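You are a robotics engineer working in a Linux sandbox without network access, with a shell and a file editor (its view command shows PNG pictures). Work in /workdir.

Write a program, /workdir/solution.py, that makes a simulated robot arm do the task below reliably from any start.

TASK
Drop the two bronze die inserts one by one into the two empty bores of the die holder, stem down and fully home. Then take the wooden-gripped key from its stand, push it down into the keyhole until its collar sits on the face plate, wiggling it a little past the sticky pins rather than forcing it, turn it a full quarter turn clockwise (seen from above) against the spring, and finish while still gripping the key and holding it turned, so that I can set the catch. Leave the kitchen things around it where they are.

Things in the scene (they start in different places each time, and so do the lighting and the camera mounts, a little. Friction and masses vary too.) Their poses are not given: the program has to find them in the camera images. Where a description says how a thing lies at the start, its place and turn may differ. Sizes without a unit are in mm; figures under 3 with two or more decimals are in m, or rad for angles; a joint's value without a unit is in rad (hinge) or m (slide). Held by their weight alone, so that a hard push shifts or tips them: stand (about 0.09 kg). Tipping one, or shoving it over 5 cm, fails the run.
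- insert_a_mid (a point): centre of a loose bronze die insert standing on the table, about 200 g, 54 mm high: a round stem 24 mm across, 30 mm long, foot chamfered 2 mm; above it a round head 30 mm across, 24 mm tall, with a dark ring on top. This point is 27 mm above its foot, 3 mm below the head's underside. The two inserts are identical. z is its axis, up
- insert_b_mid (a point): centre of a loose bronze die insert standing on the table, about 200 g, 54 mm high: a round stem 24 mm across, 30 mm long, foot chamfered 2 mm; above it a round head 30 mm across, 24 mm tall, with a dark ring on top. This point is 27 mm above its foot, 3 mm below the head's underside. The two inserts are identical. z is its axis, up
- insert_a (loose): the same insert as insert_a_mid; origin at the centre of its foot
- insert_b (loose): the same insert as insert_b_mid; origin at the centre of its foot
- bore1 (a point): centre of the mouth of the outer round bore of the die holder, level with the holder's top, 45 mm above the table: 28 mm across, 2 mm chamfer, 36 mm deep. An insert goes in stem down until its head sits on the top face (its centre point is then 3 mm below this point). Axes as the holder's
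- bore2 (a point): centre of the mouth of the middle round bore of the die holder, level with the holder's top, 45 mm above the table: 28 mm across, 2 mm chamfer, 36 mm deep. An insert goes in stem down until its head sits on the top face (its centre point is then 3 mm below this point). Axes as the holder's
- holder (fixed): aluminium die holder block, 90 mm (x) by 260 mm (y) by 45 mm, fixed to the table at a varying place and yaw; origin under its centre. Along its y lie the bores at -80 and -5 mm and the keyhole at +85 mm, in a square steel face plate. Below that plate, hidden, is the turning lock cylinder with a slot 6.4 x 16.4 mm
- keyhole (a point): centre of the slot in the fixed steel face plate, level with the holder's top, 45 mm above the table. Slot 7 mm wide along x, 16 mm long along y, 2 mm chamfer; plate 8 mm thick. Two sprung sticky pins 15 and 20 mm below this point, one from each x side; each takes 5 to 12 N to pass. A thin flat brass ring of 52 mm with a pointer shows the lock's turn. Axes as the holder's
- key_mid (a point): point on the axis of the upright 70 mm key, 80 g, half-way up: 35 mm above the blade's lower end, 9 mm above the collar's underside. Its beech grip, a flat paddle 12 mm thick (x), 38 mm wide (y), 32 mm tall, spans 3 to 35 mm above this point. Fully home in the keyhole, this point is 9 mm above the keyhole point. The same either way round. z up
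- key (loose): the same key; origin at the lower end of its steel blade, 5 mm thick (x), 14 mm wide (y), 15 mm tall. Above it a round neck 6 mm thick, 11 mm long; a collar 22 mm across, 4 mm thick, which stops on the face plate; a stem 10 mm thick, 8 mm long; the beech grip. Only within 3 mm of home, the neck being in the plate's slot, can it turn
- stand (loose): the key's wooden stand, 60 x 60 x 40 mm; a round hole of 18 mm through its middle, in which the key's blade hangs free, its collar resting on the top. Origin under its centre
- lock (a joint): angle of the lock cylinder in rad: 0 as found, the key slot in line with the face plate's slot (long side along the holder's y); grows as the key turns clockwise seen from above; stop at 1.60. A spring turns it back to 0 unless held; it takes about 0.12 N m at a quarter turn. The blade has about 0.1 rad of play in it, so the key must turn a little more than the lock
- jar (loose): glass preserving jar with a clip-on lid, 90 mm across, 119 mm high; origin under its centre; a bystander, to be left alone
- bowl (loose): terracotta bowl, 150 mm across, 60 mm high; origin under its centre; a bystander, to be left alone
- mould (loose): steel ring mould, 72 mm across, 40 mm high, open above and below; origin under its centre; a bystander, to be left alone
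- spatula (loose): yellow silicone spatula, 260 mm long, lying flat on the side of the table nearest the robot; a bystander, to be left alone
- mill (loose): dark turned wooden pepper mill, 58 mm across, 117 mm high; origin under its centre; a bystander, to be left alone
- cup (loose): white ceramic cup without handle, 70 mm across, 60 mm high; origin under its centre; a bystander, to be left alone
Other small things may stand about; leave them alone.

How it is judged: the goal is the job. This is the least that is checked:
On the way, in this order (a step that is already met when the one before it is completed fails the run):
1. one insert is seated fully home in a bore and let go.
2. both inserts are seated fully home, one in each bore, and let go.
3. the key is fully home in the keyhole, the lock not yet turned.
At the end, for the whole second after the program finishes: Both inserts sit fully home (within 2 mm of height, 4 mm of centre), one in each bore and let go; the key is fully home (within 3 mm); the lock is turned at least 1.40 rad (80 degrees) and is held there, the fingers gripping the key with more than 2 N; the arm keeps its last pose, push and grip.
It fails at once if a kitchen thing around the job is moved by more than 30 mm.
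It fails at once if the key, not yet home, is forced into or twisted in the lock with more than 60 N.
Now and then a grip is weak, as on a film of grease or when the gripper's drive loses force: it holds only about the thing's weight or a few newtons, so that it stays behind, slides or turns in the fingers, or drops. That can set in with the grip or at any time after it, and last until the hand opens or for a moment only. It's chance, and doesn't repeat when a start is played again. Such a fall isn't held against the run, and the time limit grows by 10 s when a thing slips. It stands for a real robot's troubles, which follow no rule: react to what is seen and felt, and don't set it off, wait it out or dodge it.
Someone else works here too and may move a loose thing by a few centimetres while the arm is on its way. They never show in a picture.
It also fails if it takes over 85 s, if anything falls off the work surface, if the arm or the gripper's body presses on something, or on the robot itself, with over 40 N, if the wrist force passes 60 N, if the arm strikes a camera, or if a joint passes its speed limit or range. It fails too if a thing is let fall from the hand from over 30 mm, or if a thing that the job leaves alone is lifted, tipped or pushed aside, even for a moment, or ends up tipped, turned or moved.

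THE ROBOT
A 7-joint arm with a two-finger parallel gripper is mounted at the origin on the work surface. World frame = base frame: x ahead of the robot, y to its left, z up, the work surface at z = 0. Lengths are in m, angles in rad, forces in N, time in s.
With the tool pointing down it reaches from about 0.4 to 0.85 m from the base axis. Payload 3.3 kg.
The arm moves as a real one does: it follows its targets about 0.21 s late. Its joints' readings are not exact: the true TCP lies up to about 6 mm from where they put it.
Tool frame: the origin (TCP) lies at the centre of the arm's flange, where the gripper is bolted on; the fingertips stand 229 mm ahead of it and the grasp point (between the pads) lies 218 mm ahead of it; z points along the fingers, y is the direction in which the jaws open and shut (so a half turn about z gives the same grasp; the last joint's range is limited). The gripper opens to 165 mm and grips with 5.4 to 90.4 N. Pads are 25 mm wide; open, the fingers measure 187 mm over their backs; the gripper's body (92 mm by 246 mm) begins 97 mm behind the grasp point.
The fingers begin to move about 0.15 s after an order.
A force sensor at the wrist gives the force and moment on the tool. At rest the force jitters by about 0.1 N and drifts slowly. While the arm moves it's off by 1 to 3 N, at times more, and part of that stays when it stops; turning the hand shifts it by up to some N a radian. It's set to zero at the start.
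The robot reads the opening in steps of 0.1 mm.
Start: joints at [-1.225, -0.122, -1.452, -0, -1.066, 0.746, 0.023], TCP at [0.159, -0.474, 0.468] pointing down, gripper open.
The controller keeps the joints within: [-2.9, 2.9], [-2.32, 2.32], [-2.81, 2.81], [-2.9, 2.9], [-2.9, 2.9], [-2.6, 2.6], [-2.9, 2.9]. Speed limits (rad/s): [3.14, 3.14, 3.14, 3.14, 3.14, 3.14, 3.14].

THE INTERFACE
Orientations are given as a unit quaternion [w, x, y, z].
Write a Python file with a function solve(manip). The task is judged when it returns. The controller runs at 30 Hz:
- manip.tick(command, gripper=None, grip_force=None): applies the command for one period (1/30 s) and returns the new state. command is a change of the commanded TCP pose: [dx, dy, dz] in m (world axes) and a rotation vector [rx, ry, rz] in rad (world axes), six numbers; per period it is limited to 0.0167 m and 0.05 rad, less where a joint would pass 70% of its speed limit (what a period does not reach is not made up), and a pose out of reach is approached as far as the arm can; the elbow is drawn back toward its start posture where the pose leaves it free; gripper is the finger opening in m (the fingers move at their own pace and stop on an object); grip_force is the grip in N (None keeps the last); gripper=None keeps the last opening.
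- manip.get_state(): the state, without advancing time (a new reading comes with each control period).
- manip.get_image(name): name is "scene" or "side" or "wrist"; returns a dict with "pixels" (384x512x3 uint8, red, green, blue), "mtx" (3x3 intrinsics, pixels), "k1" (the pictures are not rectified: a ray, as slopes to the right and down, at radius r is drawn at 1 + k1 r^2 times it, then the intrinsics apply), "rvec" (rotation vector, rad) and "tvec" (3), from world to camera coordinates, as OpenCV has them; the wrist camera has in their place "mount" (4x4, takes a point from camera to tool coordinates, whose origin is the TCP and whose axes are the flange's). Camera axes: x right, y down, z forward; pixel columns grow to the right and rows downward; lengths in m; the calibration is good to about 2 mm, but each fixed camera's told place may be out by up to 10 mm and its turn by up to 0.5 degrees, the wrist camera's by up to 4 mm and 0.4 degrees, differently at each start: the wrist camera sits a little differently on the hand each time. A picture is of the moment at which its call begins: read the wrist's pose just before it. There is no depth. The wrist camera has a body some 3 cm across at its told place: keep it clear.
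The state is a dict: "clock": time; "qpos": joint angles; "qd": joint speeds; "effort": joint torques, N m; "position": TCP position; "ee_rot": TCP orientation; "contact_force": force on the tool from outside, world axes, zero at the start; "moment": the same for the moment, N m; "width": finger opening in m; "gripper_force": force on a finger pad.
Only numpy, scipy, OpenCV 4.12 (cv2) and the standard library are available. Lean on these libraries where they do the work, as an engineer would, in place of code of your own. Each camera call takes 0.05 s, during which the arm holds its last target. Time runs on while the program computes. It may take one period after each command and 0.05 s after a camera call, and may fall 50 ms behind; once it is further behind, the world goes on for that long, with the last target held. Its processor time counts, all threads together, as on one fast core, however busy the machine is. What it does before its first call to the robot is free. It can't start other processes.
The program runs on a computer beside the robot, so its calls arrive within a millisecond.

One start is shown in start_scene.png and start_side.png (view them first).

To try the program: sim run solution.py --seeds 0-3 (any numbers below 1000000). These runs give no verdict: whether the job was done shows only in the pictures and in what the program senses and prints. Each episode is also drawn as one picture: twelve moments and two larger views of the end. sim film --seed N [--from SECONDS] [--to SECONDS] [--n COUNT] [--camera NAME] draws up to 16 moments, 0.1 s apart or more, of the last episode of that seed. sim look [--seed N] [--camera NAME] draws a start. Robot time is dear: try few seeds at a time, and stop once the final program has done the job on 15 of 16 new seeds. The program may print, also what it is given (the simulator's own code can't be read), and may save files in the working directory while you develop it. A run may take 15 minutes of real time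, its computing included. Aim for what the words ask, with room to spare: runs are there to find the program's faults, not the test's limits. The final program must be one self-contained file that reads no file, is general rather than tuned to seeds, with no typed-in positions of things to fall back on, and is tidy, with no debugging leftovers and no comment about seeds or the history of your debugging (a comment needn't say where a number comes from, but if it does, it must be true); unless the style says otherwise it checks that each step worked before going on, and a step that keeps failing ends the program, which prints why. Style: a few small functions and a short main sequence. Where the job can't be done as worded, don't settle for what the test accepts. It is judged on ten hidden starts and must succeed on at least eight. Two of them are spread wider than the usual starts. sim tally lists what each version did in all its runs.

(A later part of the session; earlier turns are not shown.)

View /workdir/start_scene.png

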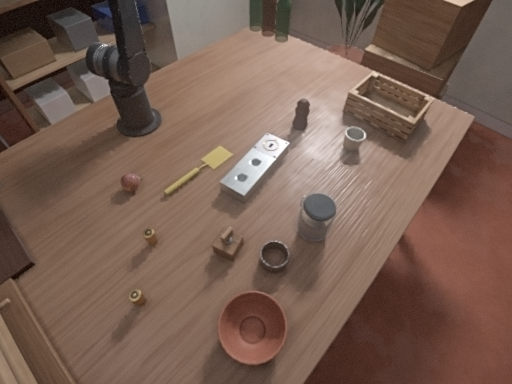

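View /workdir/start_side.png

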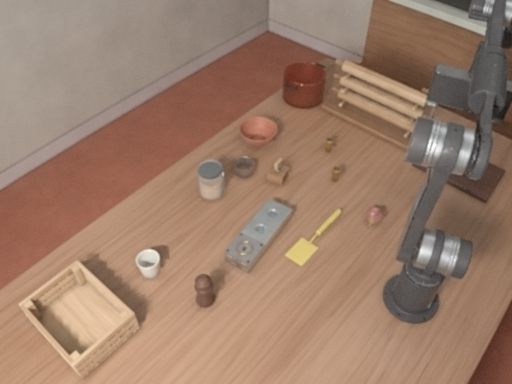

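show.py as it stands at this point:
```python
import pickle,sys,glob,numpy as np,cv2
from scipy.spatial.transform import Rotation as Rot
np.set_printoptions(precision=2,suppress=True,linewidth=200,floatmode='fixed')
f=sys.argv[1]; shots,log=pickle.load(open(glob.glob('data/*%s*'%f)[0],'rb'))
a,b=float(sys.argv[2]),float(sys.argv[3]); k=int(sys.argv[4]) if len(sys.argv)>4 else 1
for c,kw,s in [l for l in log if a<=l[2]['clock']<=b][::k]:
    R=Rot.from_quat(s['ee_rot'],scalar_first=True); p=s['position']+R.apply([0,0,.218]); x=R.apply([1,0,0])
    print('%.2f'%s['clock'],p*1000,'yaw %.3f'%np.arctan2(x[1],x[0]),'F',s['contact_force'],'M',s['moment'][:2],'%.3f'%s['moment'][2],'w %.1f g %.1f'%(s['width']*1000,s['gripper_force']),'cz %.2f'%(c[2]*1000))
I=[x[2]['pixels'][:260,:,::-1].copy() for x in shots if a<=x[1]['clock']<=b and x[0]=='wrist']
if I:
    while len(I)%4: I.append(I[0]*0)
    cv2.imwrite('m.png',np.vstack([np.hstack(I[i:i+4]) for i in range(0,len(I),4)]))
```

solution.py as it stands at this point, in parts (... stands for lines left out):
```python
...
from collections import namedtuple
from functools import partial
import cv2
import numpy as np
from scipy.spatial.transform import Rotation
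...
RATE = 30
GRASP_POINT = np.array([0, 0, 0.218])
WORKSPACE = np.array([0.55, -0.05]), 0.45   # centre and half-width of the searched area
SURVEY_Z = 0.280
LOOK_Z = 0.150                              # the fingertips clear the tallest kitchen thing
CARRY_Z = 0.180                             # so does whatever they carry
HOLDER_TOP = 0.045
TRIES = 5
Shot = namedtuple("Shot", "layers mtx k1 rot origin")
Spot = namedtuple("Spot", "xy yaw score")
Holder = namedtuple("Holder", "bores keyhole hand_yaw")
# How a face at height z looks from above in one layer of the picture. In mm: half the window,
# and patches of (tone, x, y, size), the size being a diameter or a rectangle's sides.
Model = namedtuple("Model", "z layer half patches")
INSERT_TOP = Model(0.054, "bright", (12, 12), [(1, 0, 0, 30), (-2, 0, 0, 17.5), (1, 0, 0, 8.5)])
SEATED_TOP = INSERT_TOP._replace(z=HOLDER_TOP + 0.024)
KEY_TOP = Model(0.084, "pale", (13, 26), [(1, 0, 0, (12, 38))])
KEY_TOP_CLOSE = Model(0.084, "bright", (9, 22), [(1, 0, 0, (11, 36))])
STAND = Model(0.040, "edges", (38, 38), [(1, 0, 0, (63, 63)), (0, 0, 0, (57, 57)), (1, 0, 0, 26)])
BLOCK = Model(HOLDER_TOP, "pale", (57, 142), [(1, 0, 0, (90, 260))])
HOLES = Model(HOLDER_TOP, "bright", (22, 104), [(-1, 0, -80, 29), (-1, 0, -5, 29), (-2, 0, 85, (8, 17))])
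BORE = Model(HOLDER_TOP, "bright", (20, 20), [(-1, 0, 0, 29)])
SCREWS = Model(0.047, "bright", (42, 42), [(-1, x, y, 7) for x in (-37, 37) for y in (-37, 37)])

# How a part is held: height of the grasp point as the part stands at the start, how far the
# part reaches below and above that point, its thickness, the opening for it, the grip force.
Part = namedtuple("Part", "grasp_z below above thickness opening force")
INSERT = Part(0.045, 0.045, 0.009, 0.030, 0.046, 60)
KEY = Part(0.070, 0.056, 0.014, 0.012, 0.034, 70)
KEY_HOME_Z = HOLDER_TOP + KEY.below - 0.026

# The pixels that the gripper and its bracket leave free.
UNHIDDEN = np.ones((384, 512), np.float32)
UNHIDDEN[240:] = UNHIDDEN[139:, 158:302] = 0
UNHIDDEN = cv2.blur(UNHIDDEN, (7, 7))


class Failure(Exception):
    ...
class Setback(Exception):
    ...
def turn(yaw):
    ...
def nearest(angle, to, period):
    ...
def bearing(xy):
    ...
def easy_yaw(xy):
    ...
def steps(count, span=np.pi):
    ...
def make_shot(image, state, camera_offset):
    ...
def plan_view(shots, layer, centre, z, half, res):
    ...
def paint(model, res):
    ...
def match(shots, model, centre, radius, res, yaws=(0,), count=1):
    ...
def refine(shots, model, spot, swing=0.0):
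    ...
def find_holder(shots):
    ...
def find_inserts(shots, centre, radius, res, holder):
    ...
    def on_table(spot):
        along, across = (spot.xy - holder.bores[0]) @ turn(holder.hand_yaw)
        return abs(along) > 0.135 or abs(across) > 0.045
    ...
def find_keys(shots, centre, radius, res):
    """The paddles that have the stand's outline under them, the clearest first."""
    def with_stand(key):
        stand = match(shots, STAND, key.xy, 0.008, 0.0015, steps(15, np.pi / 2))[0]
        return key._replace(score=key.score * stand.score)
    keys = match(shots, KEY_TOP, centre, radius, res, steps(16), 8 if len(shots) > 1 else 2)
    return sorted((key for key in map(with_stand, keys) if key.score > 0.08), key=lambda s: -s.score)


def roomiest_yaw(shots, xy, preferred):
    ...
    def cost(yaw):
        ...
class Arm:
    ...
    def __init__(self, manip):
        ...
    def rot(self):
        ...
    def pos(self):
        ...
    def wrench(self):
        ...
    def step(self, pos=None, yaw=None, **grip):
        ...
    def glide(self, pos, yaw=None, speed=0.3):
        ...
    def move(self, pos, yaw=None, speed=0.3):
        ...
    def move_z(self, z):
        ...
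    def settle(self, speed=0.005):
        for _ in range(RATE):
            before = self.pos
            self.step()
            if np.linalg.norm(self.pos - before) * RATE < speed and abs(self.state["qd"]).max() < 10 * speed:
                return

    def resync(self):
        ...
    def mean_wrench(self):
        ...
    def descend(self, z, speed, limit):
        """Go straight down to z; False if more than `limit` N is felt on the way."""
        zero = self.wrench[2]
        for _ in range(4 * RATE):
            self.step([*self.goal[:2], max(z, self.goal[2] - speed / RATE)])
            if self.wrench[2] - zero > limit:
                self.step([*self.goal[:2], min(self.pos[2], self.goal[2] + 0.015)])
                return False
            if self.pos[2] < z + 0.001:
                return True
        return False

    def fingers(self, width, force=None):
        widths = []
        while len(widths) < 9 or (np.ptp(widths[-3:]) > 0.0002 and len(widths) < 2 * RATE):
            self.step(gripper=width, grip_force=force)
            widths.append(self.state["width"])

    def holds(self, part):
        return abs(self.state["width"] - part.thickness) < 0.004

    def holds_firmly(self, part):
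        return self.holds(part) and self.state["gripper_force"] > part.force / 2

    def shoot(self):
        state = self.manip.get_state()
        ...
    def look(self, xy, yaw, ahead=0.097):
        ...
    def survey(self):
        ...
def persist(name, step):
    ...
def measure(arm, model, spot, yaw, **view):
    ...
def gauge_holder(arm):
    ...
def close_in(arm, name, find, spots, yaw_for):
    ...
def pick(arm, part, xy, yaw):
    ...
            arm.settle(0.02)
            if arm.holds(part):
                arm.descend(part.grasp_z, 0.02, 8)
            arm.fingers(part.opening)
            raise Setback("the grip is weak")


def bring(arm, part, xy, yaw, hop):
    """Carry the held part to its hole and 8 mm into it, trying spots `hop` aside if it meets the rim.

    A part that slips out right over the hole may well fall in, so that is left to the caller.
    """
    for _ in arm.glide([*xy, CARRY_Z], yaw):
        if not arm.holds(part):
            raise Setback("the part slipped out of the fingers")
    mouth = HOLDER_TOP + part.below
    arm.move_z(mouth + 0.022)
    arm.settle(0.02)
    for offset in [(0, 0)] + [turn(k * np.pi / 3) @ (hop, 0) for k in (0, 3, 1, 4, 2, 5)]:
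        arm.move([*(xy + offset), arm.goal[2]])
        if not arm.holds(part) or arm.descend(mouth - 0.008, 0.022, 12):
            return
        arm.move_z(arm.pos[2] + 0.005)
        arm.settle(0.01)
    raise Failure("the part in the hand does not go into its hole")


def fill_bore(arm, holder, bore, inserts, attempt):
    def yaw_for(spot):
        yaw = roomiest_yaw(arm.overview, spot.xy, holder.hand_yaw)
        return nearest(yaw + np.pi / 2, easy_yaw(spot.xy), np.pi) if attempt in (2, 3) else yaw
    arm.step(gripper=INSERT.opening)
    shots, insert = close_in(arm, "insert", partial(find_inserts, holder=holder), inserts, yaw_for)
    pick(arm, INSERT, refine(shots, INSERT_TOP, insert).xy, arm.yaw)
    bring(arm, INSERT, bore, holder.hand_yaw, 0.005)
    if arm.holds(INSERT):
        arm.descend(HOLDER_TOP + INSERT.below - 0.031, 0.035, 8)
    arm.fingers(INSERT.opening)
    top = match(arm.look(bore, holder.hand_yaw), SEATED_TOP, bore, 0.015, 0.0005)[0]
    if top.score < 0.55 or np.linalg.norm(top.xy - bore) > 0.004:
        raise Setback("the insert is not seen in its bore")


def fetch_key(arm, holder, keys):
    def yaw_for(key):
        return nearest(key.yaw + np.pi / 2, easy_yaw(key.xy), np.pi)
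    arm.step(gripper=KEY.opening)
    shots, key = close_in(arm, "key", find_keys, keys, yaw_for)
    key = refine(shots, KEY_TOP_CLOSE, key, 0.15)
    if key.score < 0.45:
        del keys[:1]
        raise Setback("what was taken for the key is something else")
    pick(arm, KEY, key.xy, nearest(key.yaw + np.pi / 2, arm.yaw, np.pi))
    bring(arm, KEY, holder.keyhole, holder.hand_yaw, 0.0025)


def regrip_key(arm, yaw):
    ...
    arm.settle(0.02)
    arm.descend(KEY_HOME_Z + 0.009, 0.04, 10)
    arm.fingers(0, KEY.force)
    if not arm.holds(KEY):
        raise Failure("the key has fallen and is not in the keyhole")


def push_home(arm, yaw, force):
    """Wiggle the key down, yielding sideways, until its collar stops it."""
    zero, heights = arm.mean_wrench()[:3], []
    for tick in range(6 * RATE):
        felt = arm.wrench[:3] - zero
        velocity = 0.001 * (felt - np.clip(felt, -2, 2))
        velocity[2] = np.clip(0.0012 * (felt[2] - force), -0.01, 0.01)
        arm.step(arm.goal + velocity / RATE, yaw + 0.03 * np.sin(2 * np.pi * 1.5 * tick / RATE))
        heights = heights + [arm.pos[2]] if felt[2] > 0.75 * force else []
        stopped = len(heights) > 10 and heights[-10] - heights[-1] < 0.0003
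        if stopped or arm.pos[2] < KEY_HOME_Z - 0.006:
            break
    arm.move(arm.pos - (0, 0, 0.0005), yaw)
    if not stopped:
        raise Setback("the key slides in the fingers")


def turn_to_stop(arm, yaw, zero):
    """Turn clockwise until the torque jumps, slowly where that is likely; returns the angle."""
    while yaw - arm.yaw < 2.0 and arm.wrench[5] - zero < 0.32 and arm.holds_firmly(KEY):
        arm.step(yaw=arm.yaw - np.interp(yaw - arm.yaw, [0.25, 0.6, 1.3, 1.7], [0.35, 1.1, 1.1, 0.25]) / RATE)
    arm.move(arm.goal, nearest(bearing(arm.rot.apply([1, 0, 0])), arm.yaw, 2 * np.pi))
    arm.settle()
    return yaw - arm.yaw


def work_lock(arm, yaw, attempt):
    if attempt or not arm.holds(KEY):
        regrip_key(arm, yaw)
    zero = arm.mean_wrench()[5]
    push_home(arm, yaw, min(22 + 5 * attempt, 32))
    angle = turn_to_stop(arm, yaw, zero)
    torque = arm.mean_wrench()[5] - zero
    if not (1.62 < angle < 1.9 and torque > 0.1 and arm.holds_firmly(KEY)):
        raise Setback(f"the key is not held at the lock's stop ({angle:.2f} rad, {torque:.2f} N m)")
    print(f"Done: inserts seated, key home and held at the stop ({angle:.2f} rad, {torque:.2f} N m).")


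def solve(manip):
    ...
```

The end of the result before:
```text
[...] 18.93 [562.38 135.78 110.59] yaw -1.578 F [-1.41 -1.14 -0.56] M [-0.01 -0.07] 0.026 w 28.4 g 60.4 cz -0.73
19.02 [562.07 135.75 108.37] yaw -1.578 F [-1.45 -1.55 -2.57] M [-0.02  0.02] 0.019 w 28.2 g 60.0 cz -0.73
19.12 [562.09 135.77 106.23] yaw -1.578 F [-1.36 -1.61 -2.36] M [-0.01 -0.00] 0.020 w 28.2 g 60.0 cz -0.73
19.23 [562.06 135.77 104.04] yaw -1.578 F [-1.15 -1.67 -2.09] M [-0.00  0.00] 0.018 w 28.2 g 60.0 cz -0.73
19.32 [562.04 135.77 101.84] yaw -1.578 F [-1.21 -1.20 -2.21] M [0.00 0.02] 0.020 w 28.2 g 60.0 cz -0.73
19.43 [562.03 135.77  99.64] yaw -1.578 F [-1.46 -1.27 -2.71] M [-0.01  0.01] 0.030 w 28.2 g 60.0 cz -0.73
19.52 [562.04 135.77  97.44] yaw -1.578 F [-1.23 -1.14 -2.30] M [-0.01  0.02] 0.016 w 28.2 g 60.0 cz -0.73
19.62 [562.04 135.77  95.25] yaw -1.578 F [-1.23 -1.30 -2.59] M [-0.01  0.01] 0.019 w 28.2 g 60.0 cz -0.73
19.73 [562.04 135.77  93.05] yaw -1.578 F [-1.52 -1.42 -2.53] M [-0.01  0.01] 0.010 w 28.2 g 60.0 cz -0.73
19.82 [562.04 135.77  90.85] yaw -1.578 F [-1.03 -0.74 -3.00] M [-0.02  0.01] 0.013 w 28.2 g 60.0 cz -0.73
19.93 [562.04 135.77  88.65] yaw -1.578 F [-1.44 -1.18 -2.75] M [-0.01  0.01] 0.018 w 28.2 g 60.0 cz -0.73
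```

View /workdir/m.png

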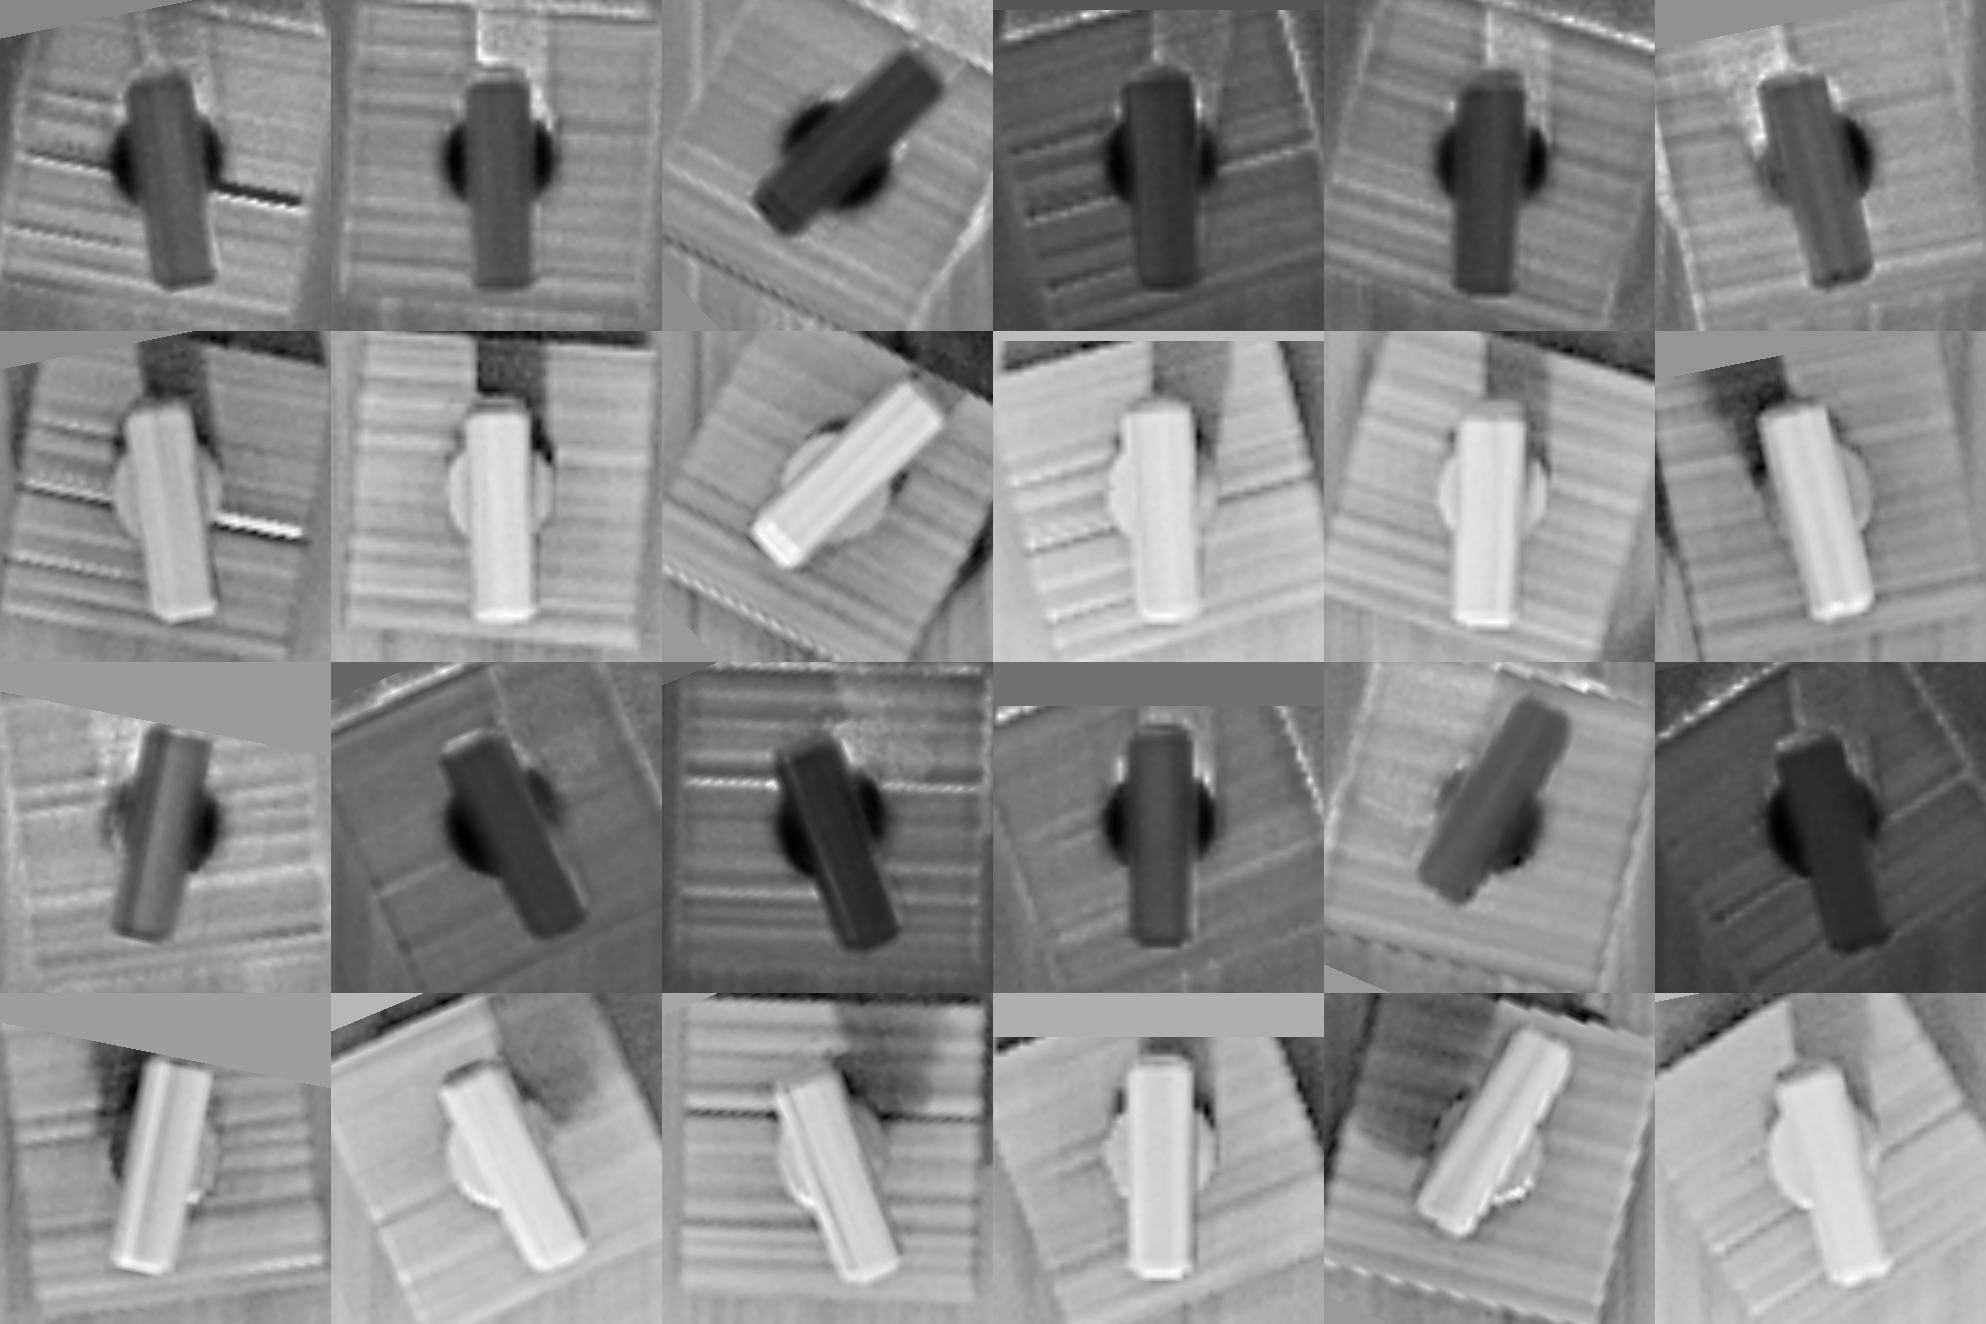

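```bash
cd /workdir; python3 - <<'E'
s=open('solution.py').read()
def rep(a,b):
    global s
    assert a in s, a
    s=s.replace(a,b)
rep('STAND = Model','COLLAR = Model(0.044, "red", (14, 14), [(-1, 0, 0, 22), (-0.5, 0, 0, (14, 60))])\nSTAND = Model')
rep("Part(0.045, 0.045, 0.009,","Part(0.042, 0.042, 0.012,")
rep("INSERT.below - 0.031","INSERT.below - 0.030")
rep('''    keys = match(shots, KEY_TOP, centre, radius, res, steps(16), 8 if len(shots) > 1 else 2)
    return sorted((key for key in map(with_stand, keys) if key.score > 0.08), key=lambda s: -s.score)
''','''    count, least = (8, 0.13) if radius > 0.1 else (2, 0.04)   # from close by the stand is partly hidden
    keys = map(with_stand, match(shots, KEY_TOP, centre, radius, res, steps(16), count))
    return sorted((key for key in keys if key.score > least), key=lambda s: -s.score)
''')
a=s.index("def bring("); b=s.index("def fill_bore")
s=s[:a]+'''def feel_for_hole(arm, zero):
    """Slide in a widening spiral with a light push until the part dips."""
    centre, top = arm.goal[:2], arm.pos[2]
    for t in np.arange(0, 5, 1 / RATE):
        climb = np.clip(0.0015 * (arm.wrench[2] - zero - 9), -0.01, 0.01)
        arm.step([*(centre + turn(5 * t) @ (0.001 + 0.0014 * t, 0)), arm.goal[2] + climb / RATE])
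        if arm.pos[2] < top - 0.0012:
            arm.move([*arm.pos[:2], arm.goal[2]])
            return
    arm.move([*centre, arm.pos[2] + 0.003])
    arm.settle()


def bring(arm, part, xy, yaw):
    """Carry the held part to its hole and 8 mm into it.

    A part that slips out right over the hole may well fall in, so that is left to the caller.
    """
    for _ in arm.glide([*xy, CARRY_Z], yaw):
        if not arm.holds(part):
            raise Setback("the part slipped out of the fingers")
    mouth = HOLDER_TOP + part.below
    arm.move_z(mouth + 0.022)
    arm.settle(0.02)
    zero = arm.wrench[2]
    for _ in range(3):
        if not arm.holds(part) or arm.descend(mouth - 0.008, 0.022, 10):
            return
        feel_for_hole(arm, zero)
    raise Failure("the part in the hand does not go into its hole")


'''+s[b:]
rep("holder.hand_yaw, 0.005)","holder.hand_yaw)")
rep("holder.hand_yaw, 0.0025)","holder.hand_yaw)")
rep('''    key = refine(shots, KEY_TOP_CLOSE, key, 0.15)
    if key.score < 0.45:
        del keys[:1]
        raise Setback("what was taken for the key is something else")
    pick(arm, KEY, key.xy, nearest(key.yaw + np.pi / 2, arm.yaw, np.pi))
''','''    paddle = refine(shots, KEY_TOP_CLOSE, key, 0.15)
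    collar = refine(shots, COLLAR, paddle)
    if paddle.score < 0.45 or collar.score < 0.12:
        del keys[:1]
        raise Setback("what was taken for the key is something else")
    along = turn(paddle.yaw)[:, 1]   # light on the paddle's ends misleads, so this way the collar counts
    xy = paddle.xy + along * (along @ (collar.xy - paddle.xy))
    pick(arm, KEY, xy, nearest(bearing(along), arm.yaw, np.pi))
''')
open('solution.py','w').write(s)
E
cat > inj.txt <<'E'

_bring = bring
def bring(arm, part, xy, yaw):
    import time
    a = np.random.default_rng(int(time.time()*1e6)).uniform(0, 6.28); e = turn(a) @ ((0.004 if part is KEY else 0.0075), 0)
    print("  injected", e); _bring(arm, part, xy + e, yaw); print("  entered", arm.pos[:2] - xy, arm.state["clock"])
E
cat solution.py rec.txt inj.txt > devinj.py; sim run devinj.py --seeds 22-22 | grep -v "drawn\|z=0.04[57]"; sim run devinj.py --seeds 30 | grep -v "drawn\|z=0.04[57]"; echo 'def fill_bore(*a): pass' >> devinj.py;  sim run devinj.py --seeds 24-26 | grep -v "drawn\|z=0.04[57]"
```

```text
seed 22: ran (71.8 s, 0.37 s of it while the program computed)
  peaks (forces smoothed over 0.04 s; joint_speed as a share of its limit): {'wrist_N': 30.4, 'joint_speed': 0.5}
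  printed:
      ref z=0.054 [ 0.461  -0.1048] 0.84 -> 0.84
      injected [ 0.0041 -0.0063]
      blocked 0.07899999999999999 [0.488  0.1536 0.087 ] 19.8
      entered [ 0.0011 -0.0001] 23.7667
      blocked 0.056999999999999995 [0.4845 0.1596 0.058 ] 25.1
      ref z=0.054 [ 0.5715 -0.2277] 0.83 -> 0.86
      injected [0.005  0.0056]
      blocked 0.07899999999999999 [0.4963 0.0908 0.0865] 35.8667
      entered [0.0023 0.0012] 41.6
      blocked 0.056999999999999995 [0.4932 0.0863 0.0589] 45.6
      ref z=0.084 [ 0.6907 -0.1338] 0.22 -> 0.76
      ref z=0.044 [ 0.6922 -0.1355] 0.76 -> 0.44
      injected [-0.001  -0.0039]
      blocked 0.093 [0.4742 0.2453 0.0999] 58.7
      entered [-0.0017 -0.0011] 63.8667
      pushed [0.5473 1.1859] 0.07431120717185993 67.0333
    Done: inserts seated, key home and held at the stop (1.81 rad, 0.27 N m).
    data/run_223107975.pkl
1 run
seed 30: ran (44.45 s, 0.43 s of it while the program computed)
  peaks (forces smoothed over 0.04 s; joint_speed as a share of its limit): {'wrist_N': 19.25, 'joint_speed': 0.49}
  printed:
      ref z=0.054 [ 0.4435 -0.1388] 0.77 -> 0.80
    seating an insert, try 1: the grip is weak
      ref z=0.054 [ 0.443  -0.1388] 0.79 -> 0.80
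      injected [-0.0047 -0.0059]
      blocked 0.07899999999999999 [0.6093 0.2236 0.0874] 26.5167
      blocked 0.07899999999999999 [0.6065 0.2255 0.0873] 32.2167
      blocked 0.07899999999999999 [0.608  0.2245 0.0873] 37.9167
    Stopped: the part in the hand does not go into its hole
    data/run_223340920.pkl
1 run
seed 24: ran (38.34 s, 0.38 s of it while the program computed)
  peaks (forces smoothed over 0.04 s; joint_speed as a share of its limit): {'wrist_N': 20.42, 'joint_speed': 0.52}; upsets: ['insert_a was moved 35 mm at 11.5 s']
  printed:
      ref z=0.084 [ 0.6547 -0.1905] 0.19 -> 0.73
      ref z=0.044 [ 0.6552 -0.191 ] 0.73 -> 0.39
      injected [-0.0015  0.0037]
      blocked 0.093 [0.4507 0.128  0.0997] 20.3417
      blocked 0.093 [0.4505 0.1277 0.0992] 26.1083
      blocked 0.093 [0.4503 0.1279 0.0995] 31.8417
    Stopped: the part in the hand does not go into its hole
    data/run_223499553.pkl
seed 25: ran (38.98 s, 0.52 s of it while the program computed)
  peaks (forces smoothed over 0.04 s; joint_speed as a share of its limit): {'wrist_N': 19.87, 'joint_speed': 0.49}
  printed:
      ref z=0.084 [ 0.6152 -0.2812] 0.24 -> 0.76
      ref z=0.044 [ 0.6145 -0.2815] 0.76 -> 0.30
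      injected [-0.004   0.0001]
      blocked 0.093 [0.5881 0.2839 0.1008] 21.0833
      blocked 0.093 [0.5852 0.2849 0.1007] 26.7833
      blocked 0.093 [0.5865 0.2861 0.1007] 32.4833
    Stopped: the part in the hand does not go into its hole
    data/run_223503920.pkl
seed 26: ran (38.3 s, 0.37 s of it while the program computed)
  peaks (forces smoothed over 0.04 s; joint_speed as a share of its limit): {'wrist_N': 19.02, 'joint_speed': 0.49}
  printed:
      ref z=0.084 [ 0.5716 -0.1648] 0.21 -> 0.64
      ref z=0.044 [ 0.5715 -0.166 ] 0.64 -> 0.29
      injected [ 0.0024 -0.0032]
      blocked 0.093 [0.5698 0.3233 0.1008] 20.4
      blocked 0.093 [0.5677 0.3232 0.1002] 26.1333
      blocked 0.093 [0.5682 0.3239 0.1   ] 31.9
    Stopped: the part in the hand does not go into its hole
    data/run_223503103.pkl
3 run
```

```bash
cd /workdir; python3 show.py 223503920 20.9 27 4 | cut -c1-130; echo; python3 show.py 223107975 41.2 45.8 8 | cut -c1-130
```

```text
20.92 [588.06 283.88 101.86] yaw -1.640 F [-0.23 -0.11 -0.49] M [-0.00 -0.00] 0.003 w 11.7 g 69.9 cz -0.73
21.05 [588.10 283.86 100.81] yaw -1.640 F [-0.66  0.08 10.45] M [-0.02  0.26] -0.003 w 11.7 g 69.9 cz -0.73
21.18 [588.14 283.87 100.73] yaw -1.640 F [-1.39  0.23 13.81] M [-0.08  0.50] -0.009 w 11.7 g 69.9 cz 0.28
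21.32 [588.12 283.88 100.88] yaw -1.640 F [-0.50  0.12  6.22] M [-0.01  0.21] -0.005 w 11.7 g 69.9 cz -0.02
21.45 [588.11 283.93 100.93] yaw -1.640 F [0.10 0.03 4.02] M [-0.10  0.07] -0.001 w 11.7 g 69.9 cz -0.19
21.58 [588.09 283.92 100.93] yaw -1.641 F [0.35 0.19 4.24] M [-0.05 -0.01] 0.001 w 11.7 g 69.9 cz -0.22
21.72 [588.08 283.91 100.89] yaw -1.641 F [0.24 0.08 5.79] M [-0.05  0.01] -0.002 w 11.7 g 69.9 cz -0.15
21.85 [588.08 283.90 100.87] yaw -1.642 F [-0.11 -0.05  7.10] M [-0.08  0.11] -0.002 w 11.7 g 69.9 cz -0.09
21.98 [588.03 283.88 100.85] yaw -1.641 F [0.28 0.27 8.04] M [-0.06  0.10] -0.002 w 11.7 g 69.9 cz -0.03
22.12 [588.03 283.87 100.84] yaw -1.639 F [-0.33  0.05  8.24] M [-0.06  0.15] 0.003 w 11.7 g 69.9 cz -0.01
22.25 [588.02 283.87 100.84] yaw -1.639 F [-0.36  0.04  8.18] M [-0.05  0.15] -0.006 w 11.7 g 69.9 cz 0.01
22.38 [588.16 283.92 100.82] yaw -1.639 F [-1.68 -0.34  9.62] M [-0.17  0.52] -0.007 w 11.7 g 69.9 cz 0.05
22.52 [588.32 284.00 100.81] yaw -1.639 F [-2.58 -0.46  9.77] M [-0.30  0.80] -0.008 w 11.7 g 69.9 cz 0.07
22.65 [588.40 284.05 100.81] yaw -1.641 F [-2.81 -1.38  9.71] M [-0.38  0.87] -0.005 w 11.7 g 69.9 cz 0.08
22.78 [588.40 284.05 100.82] yaw -1.642 F [-2.61 -1.32  9.45] M [-0.40  0.83] -0.003 w 11.7 g 69.9 cz 0.06
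22.92 [588.23 284.13 100.87] yaw -1.643 F [-0.43 -1.86  6.70] M [-0.58  0.24] 0.001 w 11.7 g 69.9 cz -0.07
23.05 [587.99 284.02 100.89] yaw -1.643 F [ 0.62 -0.64  5.52] M [-0.36 -0.17] -0.005 w 11.7 g 69.9 cz -0.11
23.18 [587.88 283.84 100.88] yaw -1.642 F [0.35 0.26 6.26] M [0.09 0.04] -0.006 w 11.7 g 69.9 cz -0.11
23.32 [587.83 283.82 100.86] yaw -1.639 F [0.27 0.21 7.47] M [0.06 0.06] -0.008 w 11.7 g 69.9 cz -0.05
23.45 [587.92 283.65 100.84] yaw -1.640 F [-0.46  2.23  8.82] M [0.59 0.32] -0.001 w 11.7 g 69.9 cz -0.01
23.58 [588.14 283.64 100.82] yaw -1.640 F [-1.87  2.37  9.45] M [0.67 0.59] -0.010 w 11.7 g 69.9 cz 0.05
23.72 [588.45 283.80 100.79] yaw -1.640 F [-3.56  1.88 10.74] M [0.38 1.12] -0.009 w 11.8 g 69.9 cz 0.12
23.85 [588.55 284.12 100.79] yaw -1.641 F [-3.18 -1.21 10.36] M [-0.60  1.01] -0.001 w 11.7 g 69.9 cz 0.13
23.98 [588.57 284.13 100.81] yaw -1.642 F [-3.18 -1.32  9.55] M [-0.50  1.02] -0.007 w 11.7 g 69.9 cz 0.08
24.12 [588.34 284.31 100.87] yaw -1.643 F [-0.72 -2.65  6.53] M [-0.81  0.35] 0.006 w 11.7 g 69.9 cz -0.03
24.25 [587.99 284.21 100.90] yaw -1.643 F [ 0.94 -1.73  4.74] M [-0.53 -0.21] 0.006 w 11.7 g 69.9 cz -0.14
24.38 [587.70 284.04 100.89] yaw -1.642 F [ 0.80 -1.37  5.97] M [-0.51 -0.26] -0.003 w 11.7 g 69.9 cz -0.11
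24.52 [587.64 283.67 100.89] yaw -1.641 F [1.27 1.11 6.02] M [ 0.36 -0.19] -0.004 w 11.7 g 69.9 cz -0.11
24.65 [587.70 283.55 100.87] yaw -1.638 F [0.24 2.68 6.90] M [0.75 0.04] -0.003 w 11.7 g 69.9 cz -0.09
24.78 [588.01 283.41 100.82] yaw -1.639 F [-1.68  4.26  9.22] M [1.10 0.57] -0.012 w 11.7 g 69.9 cz 0.05
24.92 [588.46 283.61 100.78] yaw -1.639 F [-4.25  2.70 11.51] M [0.73 1.27] -0.022 w 11.8 g 69.9 cz 0.14
25.05 [588.72 284.02 100.75] yaw -1.641 F [-4.39 -0.97 12.48] M [-0.46  1.44] -0.005 w 11.8 g 69.9 cz 0.22
25.18 [588.77 284.23 100.78] yaw -1.640 F [-4.25 -2.26 10.76] M [-0.74  1.37] -0.010 w 11.8 g 69.9 cz 0.16
25.32 [588.85 284.81 100.86] yaw -1.642 F [-0.60 -2.40  6.47] M [-0.83  0.40] 0.004 w 11.7 g 69.9 cz 0.06
25.45 [588.36 285.47 100.91] yaw -1.643 F [ 1.33 -1.77  4.21] M [-0.59 -0.28] -0.002 w 11.7 g 69.9 cz -0.19
25.58 [587.38 285.71 100.93] yaw -1.642 F [ 2.65 -0.75  3.94] M [-0.31 -0.61] -0.004 w 11.7 g 69.9 cz -0.19
25.72 [584.30 286.21 100.93] yaw -1.639 F [2.56 1.72 4.96] M [ 0.36 -0.70] -0.005 w 11.7 g 69.9 cz -0.18
25.85 [583.84 285.63 100.90] yaw -1.635 F [1.66 3.92 6.96] M [ 1.04 -0.33] -0.004 w 11.7 g 69.9 cz -0.09
25.98 [584.25 284.87 100.85] yaw -1.636 F [-1.88  5.71 10.12] M [1.46 0.65] -0.004 w 11.7 g 69.9 cz 0.08
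26.12 [585.07 284.39 100.84] yaw -1.637 F [-3.34  4.66 11.21] M [1.27 1.13] -0.017 w 11.8 g 69.9 cz 0.48
26.25 [585.35 284.63 100.89] yaw -1.637 F [-2.98  2.13  7.45] M [0.45 0.99] -0.015 w 11.7 g 69.9 cz 0.48
26.38 [585.13 284.91 100.96] yaw -1.638 F [-0.52 -0.54  3.62] M [-0.23  0.20] 0.000 w 11.7 g 69.9 cz -0.73
26.52 [585.16 284.92 100.94] yaw -1.637 F [-2.04  0.31  5.10] M [-0.08  0.61] -0.008 w 11.7 g 69.9 cz -0.73
26.65 [585.18 284.89 100.82] yaw -1.638 F [-3.56  0.01 12.62] M [-0.10  1.11] -0.005 w 11.7 g 69.9 cz -0.73
26.78 [585.18 284.87 100.69] yaw -1.638 F [-4.80 -0.50 20.66] M [-0.21  1.51] -0.015 w 11.8 g 69.9 cz 7.14
26.92 [585.16 284.86 100.74] yaw -1.638 F [-4.58 -0.22 17.21] M [-0.20  1.44] -0.011 w 11.8 g 69.9 cz 0.33

41.20 [494.18  85.59  83.48] yaw -1.475 F [-3.34 -0.55 -3.35] M [-0.29  1.17] 0.037 w 28.4 g 60.0 cz -0.73
41.47 [493.59  86.22  81.22] yaw -1.473 F [-3.18 -0.78  0.31] M [-0.53  1.04] 0.027 w 28.4 g 60.0 cz -0.00
41.73 [493.34  86.61  79.05] yaw -1.473 F [-3.05 -2.57  1.18] M [-0.79  1.12] 0.034 w 28.4 g 60.0 cz -1.17
42.00 [493.24  86.53  73.74] yaw -1.472 F [-3.92 -2.55  1.79] M [-0.83  1.27] 0.034 w 28.4 g 60.0 cz -1.17
42.27 [493.20  86.38  64.84] yaw -1.472 F [-3.88 -2.94  1.46] M [-0.84  1.26] 0.027 w 28.4 g 60.0 cz 0.00
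42.53 [493.17  86.34  59.64] yaw -1.472 F [-3.93 -2.42  1.58] M [-0.82  1.24] 0.027 w 28.4 g 60.0 cz 0.00
42.80 [493.17  86.32  59.01] yaw -1.472 F [-4.37 -2.54  1.97] M [-0.83  1.27] 0.028 w 28.4 g 60.0 cz 0.00
43.07 [493.17  86.32  58.96] yaw -1.472 F [-4.29 -2.82  1.82] M [-0.83  1.28] 0.032 w 28.4 g 60.0 cz 0.00
43.33 [493.17  86.32  58.94] yaw -1.472 F [-4.14 -2.87  1.99] M [-0.83  1.29] 0.027 w 28.4 g 60.0 cz 0.00
43.60 [493.17  86.32  58.93] yaw -1.472 F [-4.15 -2.70  1.74] M [-0.83  1.28] 0.029 w 28.4 g 60.0 cz 0.00
43.87 [493.17  86.32  58.91] yaw -1.472 F [-4.54 -2.74  1.70] M [-0.83  1.29] 0.031 w 28.4 g 60.0 cz 0.00
44.13 [493.17  86.32  58.89] yaw -1.472 F [-4.23 -2.75  1.79] M [-0.84  1.32] 0.030 w 28.4 g 60.0 cz 0.00
44.40 [493.17  86.32  58.88] yaw -1.472 F [-4.26 -2.99  1.76] M [-0.83  1.30] 0.031 w 28.4 g 60.0 cz 0.00
44.67 [493.17  86.32  58.88] yaw -1.472 F [-4.50 -2.82  1.75] M [-0.84  1.34] 0.022 w 28.4 g 60.0 cz 0.00
44.93 [493.18  86.32  58.89] yaw -1.472 F [-4.27 -2.63  1.69] M [-0.84  1.35] 0.027 w 28.4 g 60.0 cz 0.00
45.20 [493.18  86.32  58.88] yaw -1.472 F [-4.26 -2.84  2.00] M [-0.84  1.35] 0.027 w 28.4 g 60.0 cz 0.00
45.47 [493.17  86.32  58.88] yaw -1.472 F [-4.47 -2.83  1.87] M [-0.84  1.36] 0.029 w 28.4 g 60.0 cz 0.00
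45.73 [493.17  86.32  58.88] yaw -1.472 F [-4.38 -2.74  1.92] M [-0.84  1.36] 0.029 w 28.4 g 60.0 cz 0.00
```

```bash
cd /workdir; python3 - <<'E'
s=open('solution.py').read()
def rep(a,b):
    global s
    assert a in s, a
    s=s.replace(a,b)
rep('''        for _ in range(RATE):
            before = self.pos
            self.step()
            if np.linalg.norm(self.pos - before) * RATE < speed and abs(self.state["qd"]).max() < 10 * speed:
                return
''','''        for tick in range(RATE):
            before = self.pos
            self.step()
            slow = np.linalg.norm(self.pos - before) * RATE < speed and abs(self.state["qd"]).max() < 10 * speed
            if slow and tick >= LAG_TICKS:
                return
''')
rep("RATE = 30\n","RATE = 30\nLAG_TICKS = 7\n")
rep('''        for _ in range(4 * RATE):
            self.step([*self.goal[:2], max(z''','''        for _ in range(int(max(self.goal[2] - z, 0) / speed * RATE) + 2 * LAG_TICKS):
            self.step([*self.goal[:2], max(z''')
rep('''            if self.pos[2] < z + 0.001:
                return True
        return False
''','''            if self.pos[2] < z + 0.001:
                break
        return True

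    def wiggle_down(self, z, force, zero):
        """Push toward z with small twists, yielding sideways; False if something firm stops it."""
        yaw, heights = self.yaw, []
        for tick in range(6 * RATE):
            felt = (self.wrench - zero)[:3]
            velocity = 0.001 * (felt - np.clip(felt, -2, 2))
            velocity[2] = np.clip(0.0012 * (felt[2] - force), -0.01, 0.01)
            self.step(self.goal + velocity / RATE, yaw + 0.03 * np.sin(2 * np.pi * 1.5 * tick / RATE))
            heights = heights + [self.pos[2]] if felt[2] > 0.75 * force else []
            if self.pos[2] < z or (len(heights) > 12 and heights[-12] - heights[-1] < 0.0003):
                break
        self.move(self.pos - (0, 0, 0.0005), yaw)
        return self.pos[2] < z
''')
a=s.index("def feel_for_hole("); b=s.index("def bring")
s=s[:a]+s[b:]
rep('''8 mm into it.

''','''8 mm into it, probing around if it meets the rim.

''')
a=s.index("    zero = arm.wrench[2]\n    for _ in range(3)"); b=s.index('    raise Failure("the part in the hand does not')
s=s[:a]+'''    zero = arm.wrench
    for probe in PROBES:
        if any(probe):
            arm.move_z(arm.pos[2] + 0.005)
            arm.settle(0.02)
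            arm.move([*(xy + turn(yaw) @ probe * part.capture), arm.goal[2]])
            arm.settle()
        if not arm.holds(part) or arm.descend(mouth - 0.008, 0.022, 8) or arm.wiggle_down(mouth - 0.008, 22, zero):
            return
'''+s[b:]
rep('opening force")','opening force capture")')
rep("0.046, 60)","0.046, 60, 0.006)"); rep("0.034, 70)","0.034, 70, 0.0033)")
rep("its thickness, the opening for it, the grip force.","its thickness, the opening for it, the grip force,\n# and the spacing of probes that cannot miss its chamfered hole between them.")
rep("KEY_HOME_Z = HOLDER_TOP + KEY.below - 0.026\n","KEY_HOME_Z = HOLDER_TOP + KEY.below - 0.026\nPROBES = [(0, 0), (1, 0), (-1, 0), (0, 1), (0, -1), (1, 1), (-1, -1), (1, -1), (-1, 1), (2, 0), (-2, 0)]\n")
a=s.index("def push_home("); b=s.index("def turn_to_stop")
s=s[:a]+s[b:]
rep('''    zero = arm.mean_wrench()[5]
    push_home(arm, yaw, min(22 + 5 * attempt, 32))
    angle = turn_to_stop(arm, yaw, zero)
    torque = arm.mean_wrench()[5] - zero
''','''    zero = arm.mean_wrench()
    if arm.wiggle_down(KEY_HOME_Z - 0.006, min(22 + 5 * attempt, 32), zero):
        raise Setback("the hand sinks too far, so the key slides in the fingers")
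    angle = turn_to_stop(arm, yaw, zero[5])
    torque = (arm.mean_wrench() - zero)[5]
''')
open('solution.py','w').write(s)
r=open('rec.txt').read()
a=r.index("_push = "); b=r.index("_solve = solve")
r=r[:a]+'''_wig = Arm.wiggle_down
def wig(arm, *a):
    p = arm.pos; r = _wig(arm, *a); print("  wiggled", r, (arm.pos - p)[:2] * 1000, "%.4f" % arm.pos[2], arm.state["clock"]); return r
Arm.wiggle_down = wig
'''+r[b:]
open('rec.txt','w').write(r)
E
cat solution.py rec.txt inj.txt > devinj.py; sim run devinj.py --seeds 30 | grep -v "drawn\|ref z"; echo 'def fill_bore(*a): pass' >> devinj.py;  sim run devinj.py --seeds 24-26 | grep -v "drawn\|ref z"
```

```text
seed 30: stopped at 85.00 s: out of time (85.0 s, 0.49 s of it while the program computed)
  peaks (forces smoothed over 0.04 s; joint_speed as a share of its limit): {'wrist_N': 30.43, 'joint_speed': 0.49}
  printed:
      injected [-0.002   0.0072]
      blocked 0.07899999999999999 [0.612  0.2365 0.0875] 20.9
      wiggled False [ 0.127  -0.1158] 0.0872 22.1
      entered [-0.0015  0.001 ] 24.1333
      injected [-0.0065 -0.0037]
      blocked 0.07899999999999999 [0.6124 0.1513 0.0866] 36.8333
      wiggled False [0.0739 0.206 ] 0.0864 38.0
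      blocked 0.07899999999999999 [0.6129 0.1451 0.0868] 39.6667
      wiggled False [0.1199 0.1905] 0.0866 41.0333
      blocked 0.07899999999999999 [0.6128 0.1582 0.0867] 42.5
      wiggled False [ 0.1463 -0.1095] 0.0864 43.7333
      entered [-0.0015 -0.0014] 45.5
      injected [0.0034 0.0021]
      blocked 0.093 [0.6115 0.3211 0.1005] 60.1583
      wiggled False [0.0838 0.0562] 0.1003 61.325
      blocked 0.093 [0.6117 0.3168 0.1005] 63.025
      wiggled False [0.081  0.0677] 0.1002 64.3917
      blocked 0.093 [0.6118 0.3254 0.1006] 65.8917
      wiggled False [0.0728 0.0364] 0.1004 67.1583
      blocked 0.093 [0.6152 0.3212 0.1006] 68.6917
      wiggled False [0.0537 0.0307] 0.1005 69.9917
      blocked 0.093 [0.6078 0.3207 0.1001] 71.6583
      wiggled False [0.147  0.0715] 0.0991 73.1917
      blocked 0.093 [0.6163 0.3182 0.1007] 74.5917
      wiggled False [0.1252 0.0312] 0.1005 75.8583
      blocked 0.093 [0.6073 0.3244 0.1005] 77.4583
      wiggled False [ 0.017  -0.0203] 0.1002 78.7917
      entered [ 0.0004 -0.0014] 80.6917
      wiggled False [0.3616 0.1736] 0.0746 83.7583
    data/run_223887191.pkl
1 run
seed 24: ran (40.18 s, 0.36 s of it while the program computed)
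  peaks (forces smoothed over 0.04 s; joint_speed as a share of its limit): {'wrist_N': 26.29, 'joint_speed': 0.52}; upsets: ['insert_a was moved 35 mm at 11.7 s']
  printed:
    bringing the key, try 1: the grip is weak
      injected [ 0.001  -0.0039]
      blocked 0.093 [0.4531 0.1206 0.1   ] 26.175
      wiggled False [-0.0094  0.1006] 0.0993 27.2417
      blocked 0.093 [0.4537 0.1175 0.1002] 28.7083
      wiggled False [0.1537 0.056 ] 0.0999 29.9417
      blocked 0.093 [0.4533 0.1245 0.0998] 31.4083
      wiggled True [-0.5793 -0.5487] 0.0923 32.375
      entered [ 0.0009 -0.0004] 32.375
      wiggled False [-0.2808  0.1675] 0.0743 35.2417
    Done: inserts seated, key home and held at the stop (1.79 rad, 0.19 N m).
    data/run_224068475.pkl
seed 25: ran (42.17 s, 1.05 s of it while the program computed)
  peaks (forces smoothed over 0.04 s; joint_speed as a share of its limit): {'wrist_N': 25.74, 'joint_speed': 0.49}
  printed:
    bringing the key, try 1: the grip is weak
      injected [ 0.0013 -0.0038]
      blocked 0.093 [0.5934 0.28   0.1005] 27.5
      wiggled False [0.0558 0.1509] 0.0998 28.7667
      blocked 0.093 [0.593  0.2756 0.1007] 30.4
      wiggled False [0.085  0.0471] 0.1005 31.7333
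      blocked 0.093 [0.5941 0.2845 0.1004] 33.2333
      wiggled True [-0.9771 -1.2298] 0.0923 34.2667
      entered [ 0.0012 -0.0003] 34.2667
      wiggled False [-0.2875 -0.031 ] 0.0748 37.2
    Done: inserts seated, key home and held at the stop (1.80 rad, 0.21 N m).
    data/run_224050101.pkl
seed 26: ran (57.75 s, 0.87 s of it while the program computed)
  peaks (forces smoothed over 0.04 s; joint_speed as a share of its limit): {'wrist_N': 25.81, 'joint_speed': 0.49}
  printed:
    bringing the key, try 1: the grip is weak
      injected [-0.0027 -0.003 ]
      blocked 0.093 [0.5647 0.3235 0.1009] 26.65
      wiggled False [0.1122 0.0995] 0.1006 27.8167
      blocked 0.093 [0.5654 0.3193 0.1009] 29.4833
      wiggled False [0.0907 0.0732] 0.1007 30.85
      blocked 0.093 [0.5646 0.328  0.1008] 32.35
      wiggled False [0.1771 0.0027] 0.1004 33.5833
      blocked 0.093 [0.5685 0.3238 0.1005] 35.15
      wiggled False [0.2898 0.1528] 0.0996 36.5167
      blocked 0.093 [0.5606 0.3232 0.1009] 38.15
      wiggled False [ 0.0078 -0.0119] 0.1008 39.45
      blocked 0.093 [0.5693 0.321  0.1008] 40.95
      wiggled False [0.1417 0.1165] 0.1003 42.1833
      blocked 0.093 [0.5601 0.3266 0.1009] 43.7167
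      wiggled False [-0.0119 -0.0172] 0.1008 44.9833
      blocked 0.093 [0.5618 0.3191 0.1009] 46.5167
      wiggled False [0.0483 0.0601] 0.1008 47.8167
      entered [0.0002 0.0008] 49.8167
      wiggled False [ 0.3171 -0.0182] 0.0750 52.85
    Done: inserts seated, key home and held at the stop (1.78 rad, 0.19 N m).
    data/run_224110129.pkl
3 run
```

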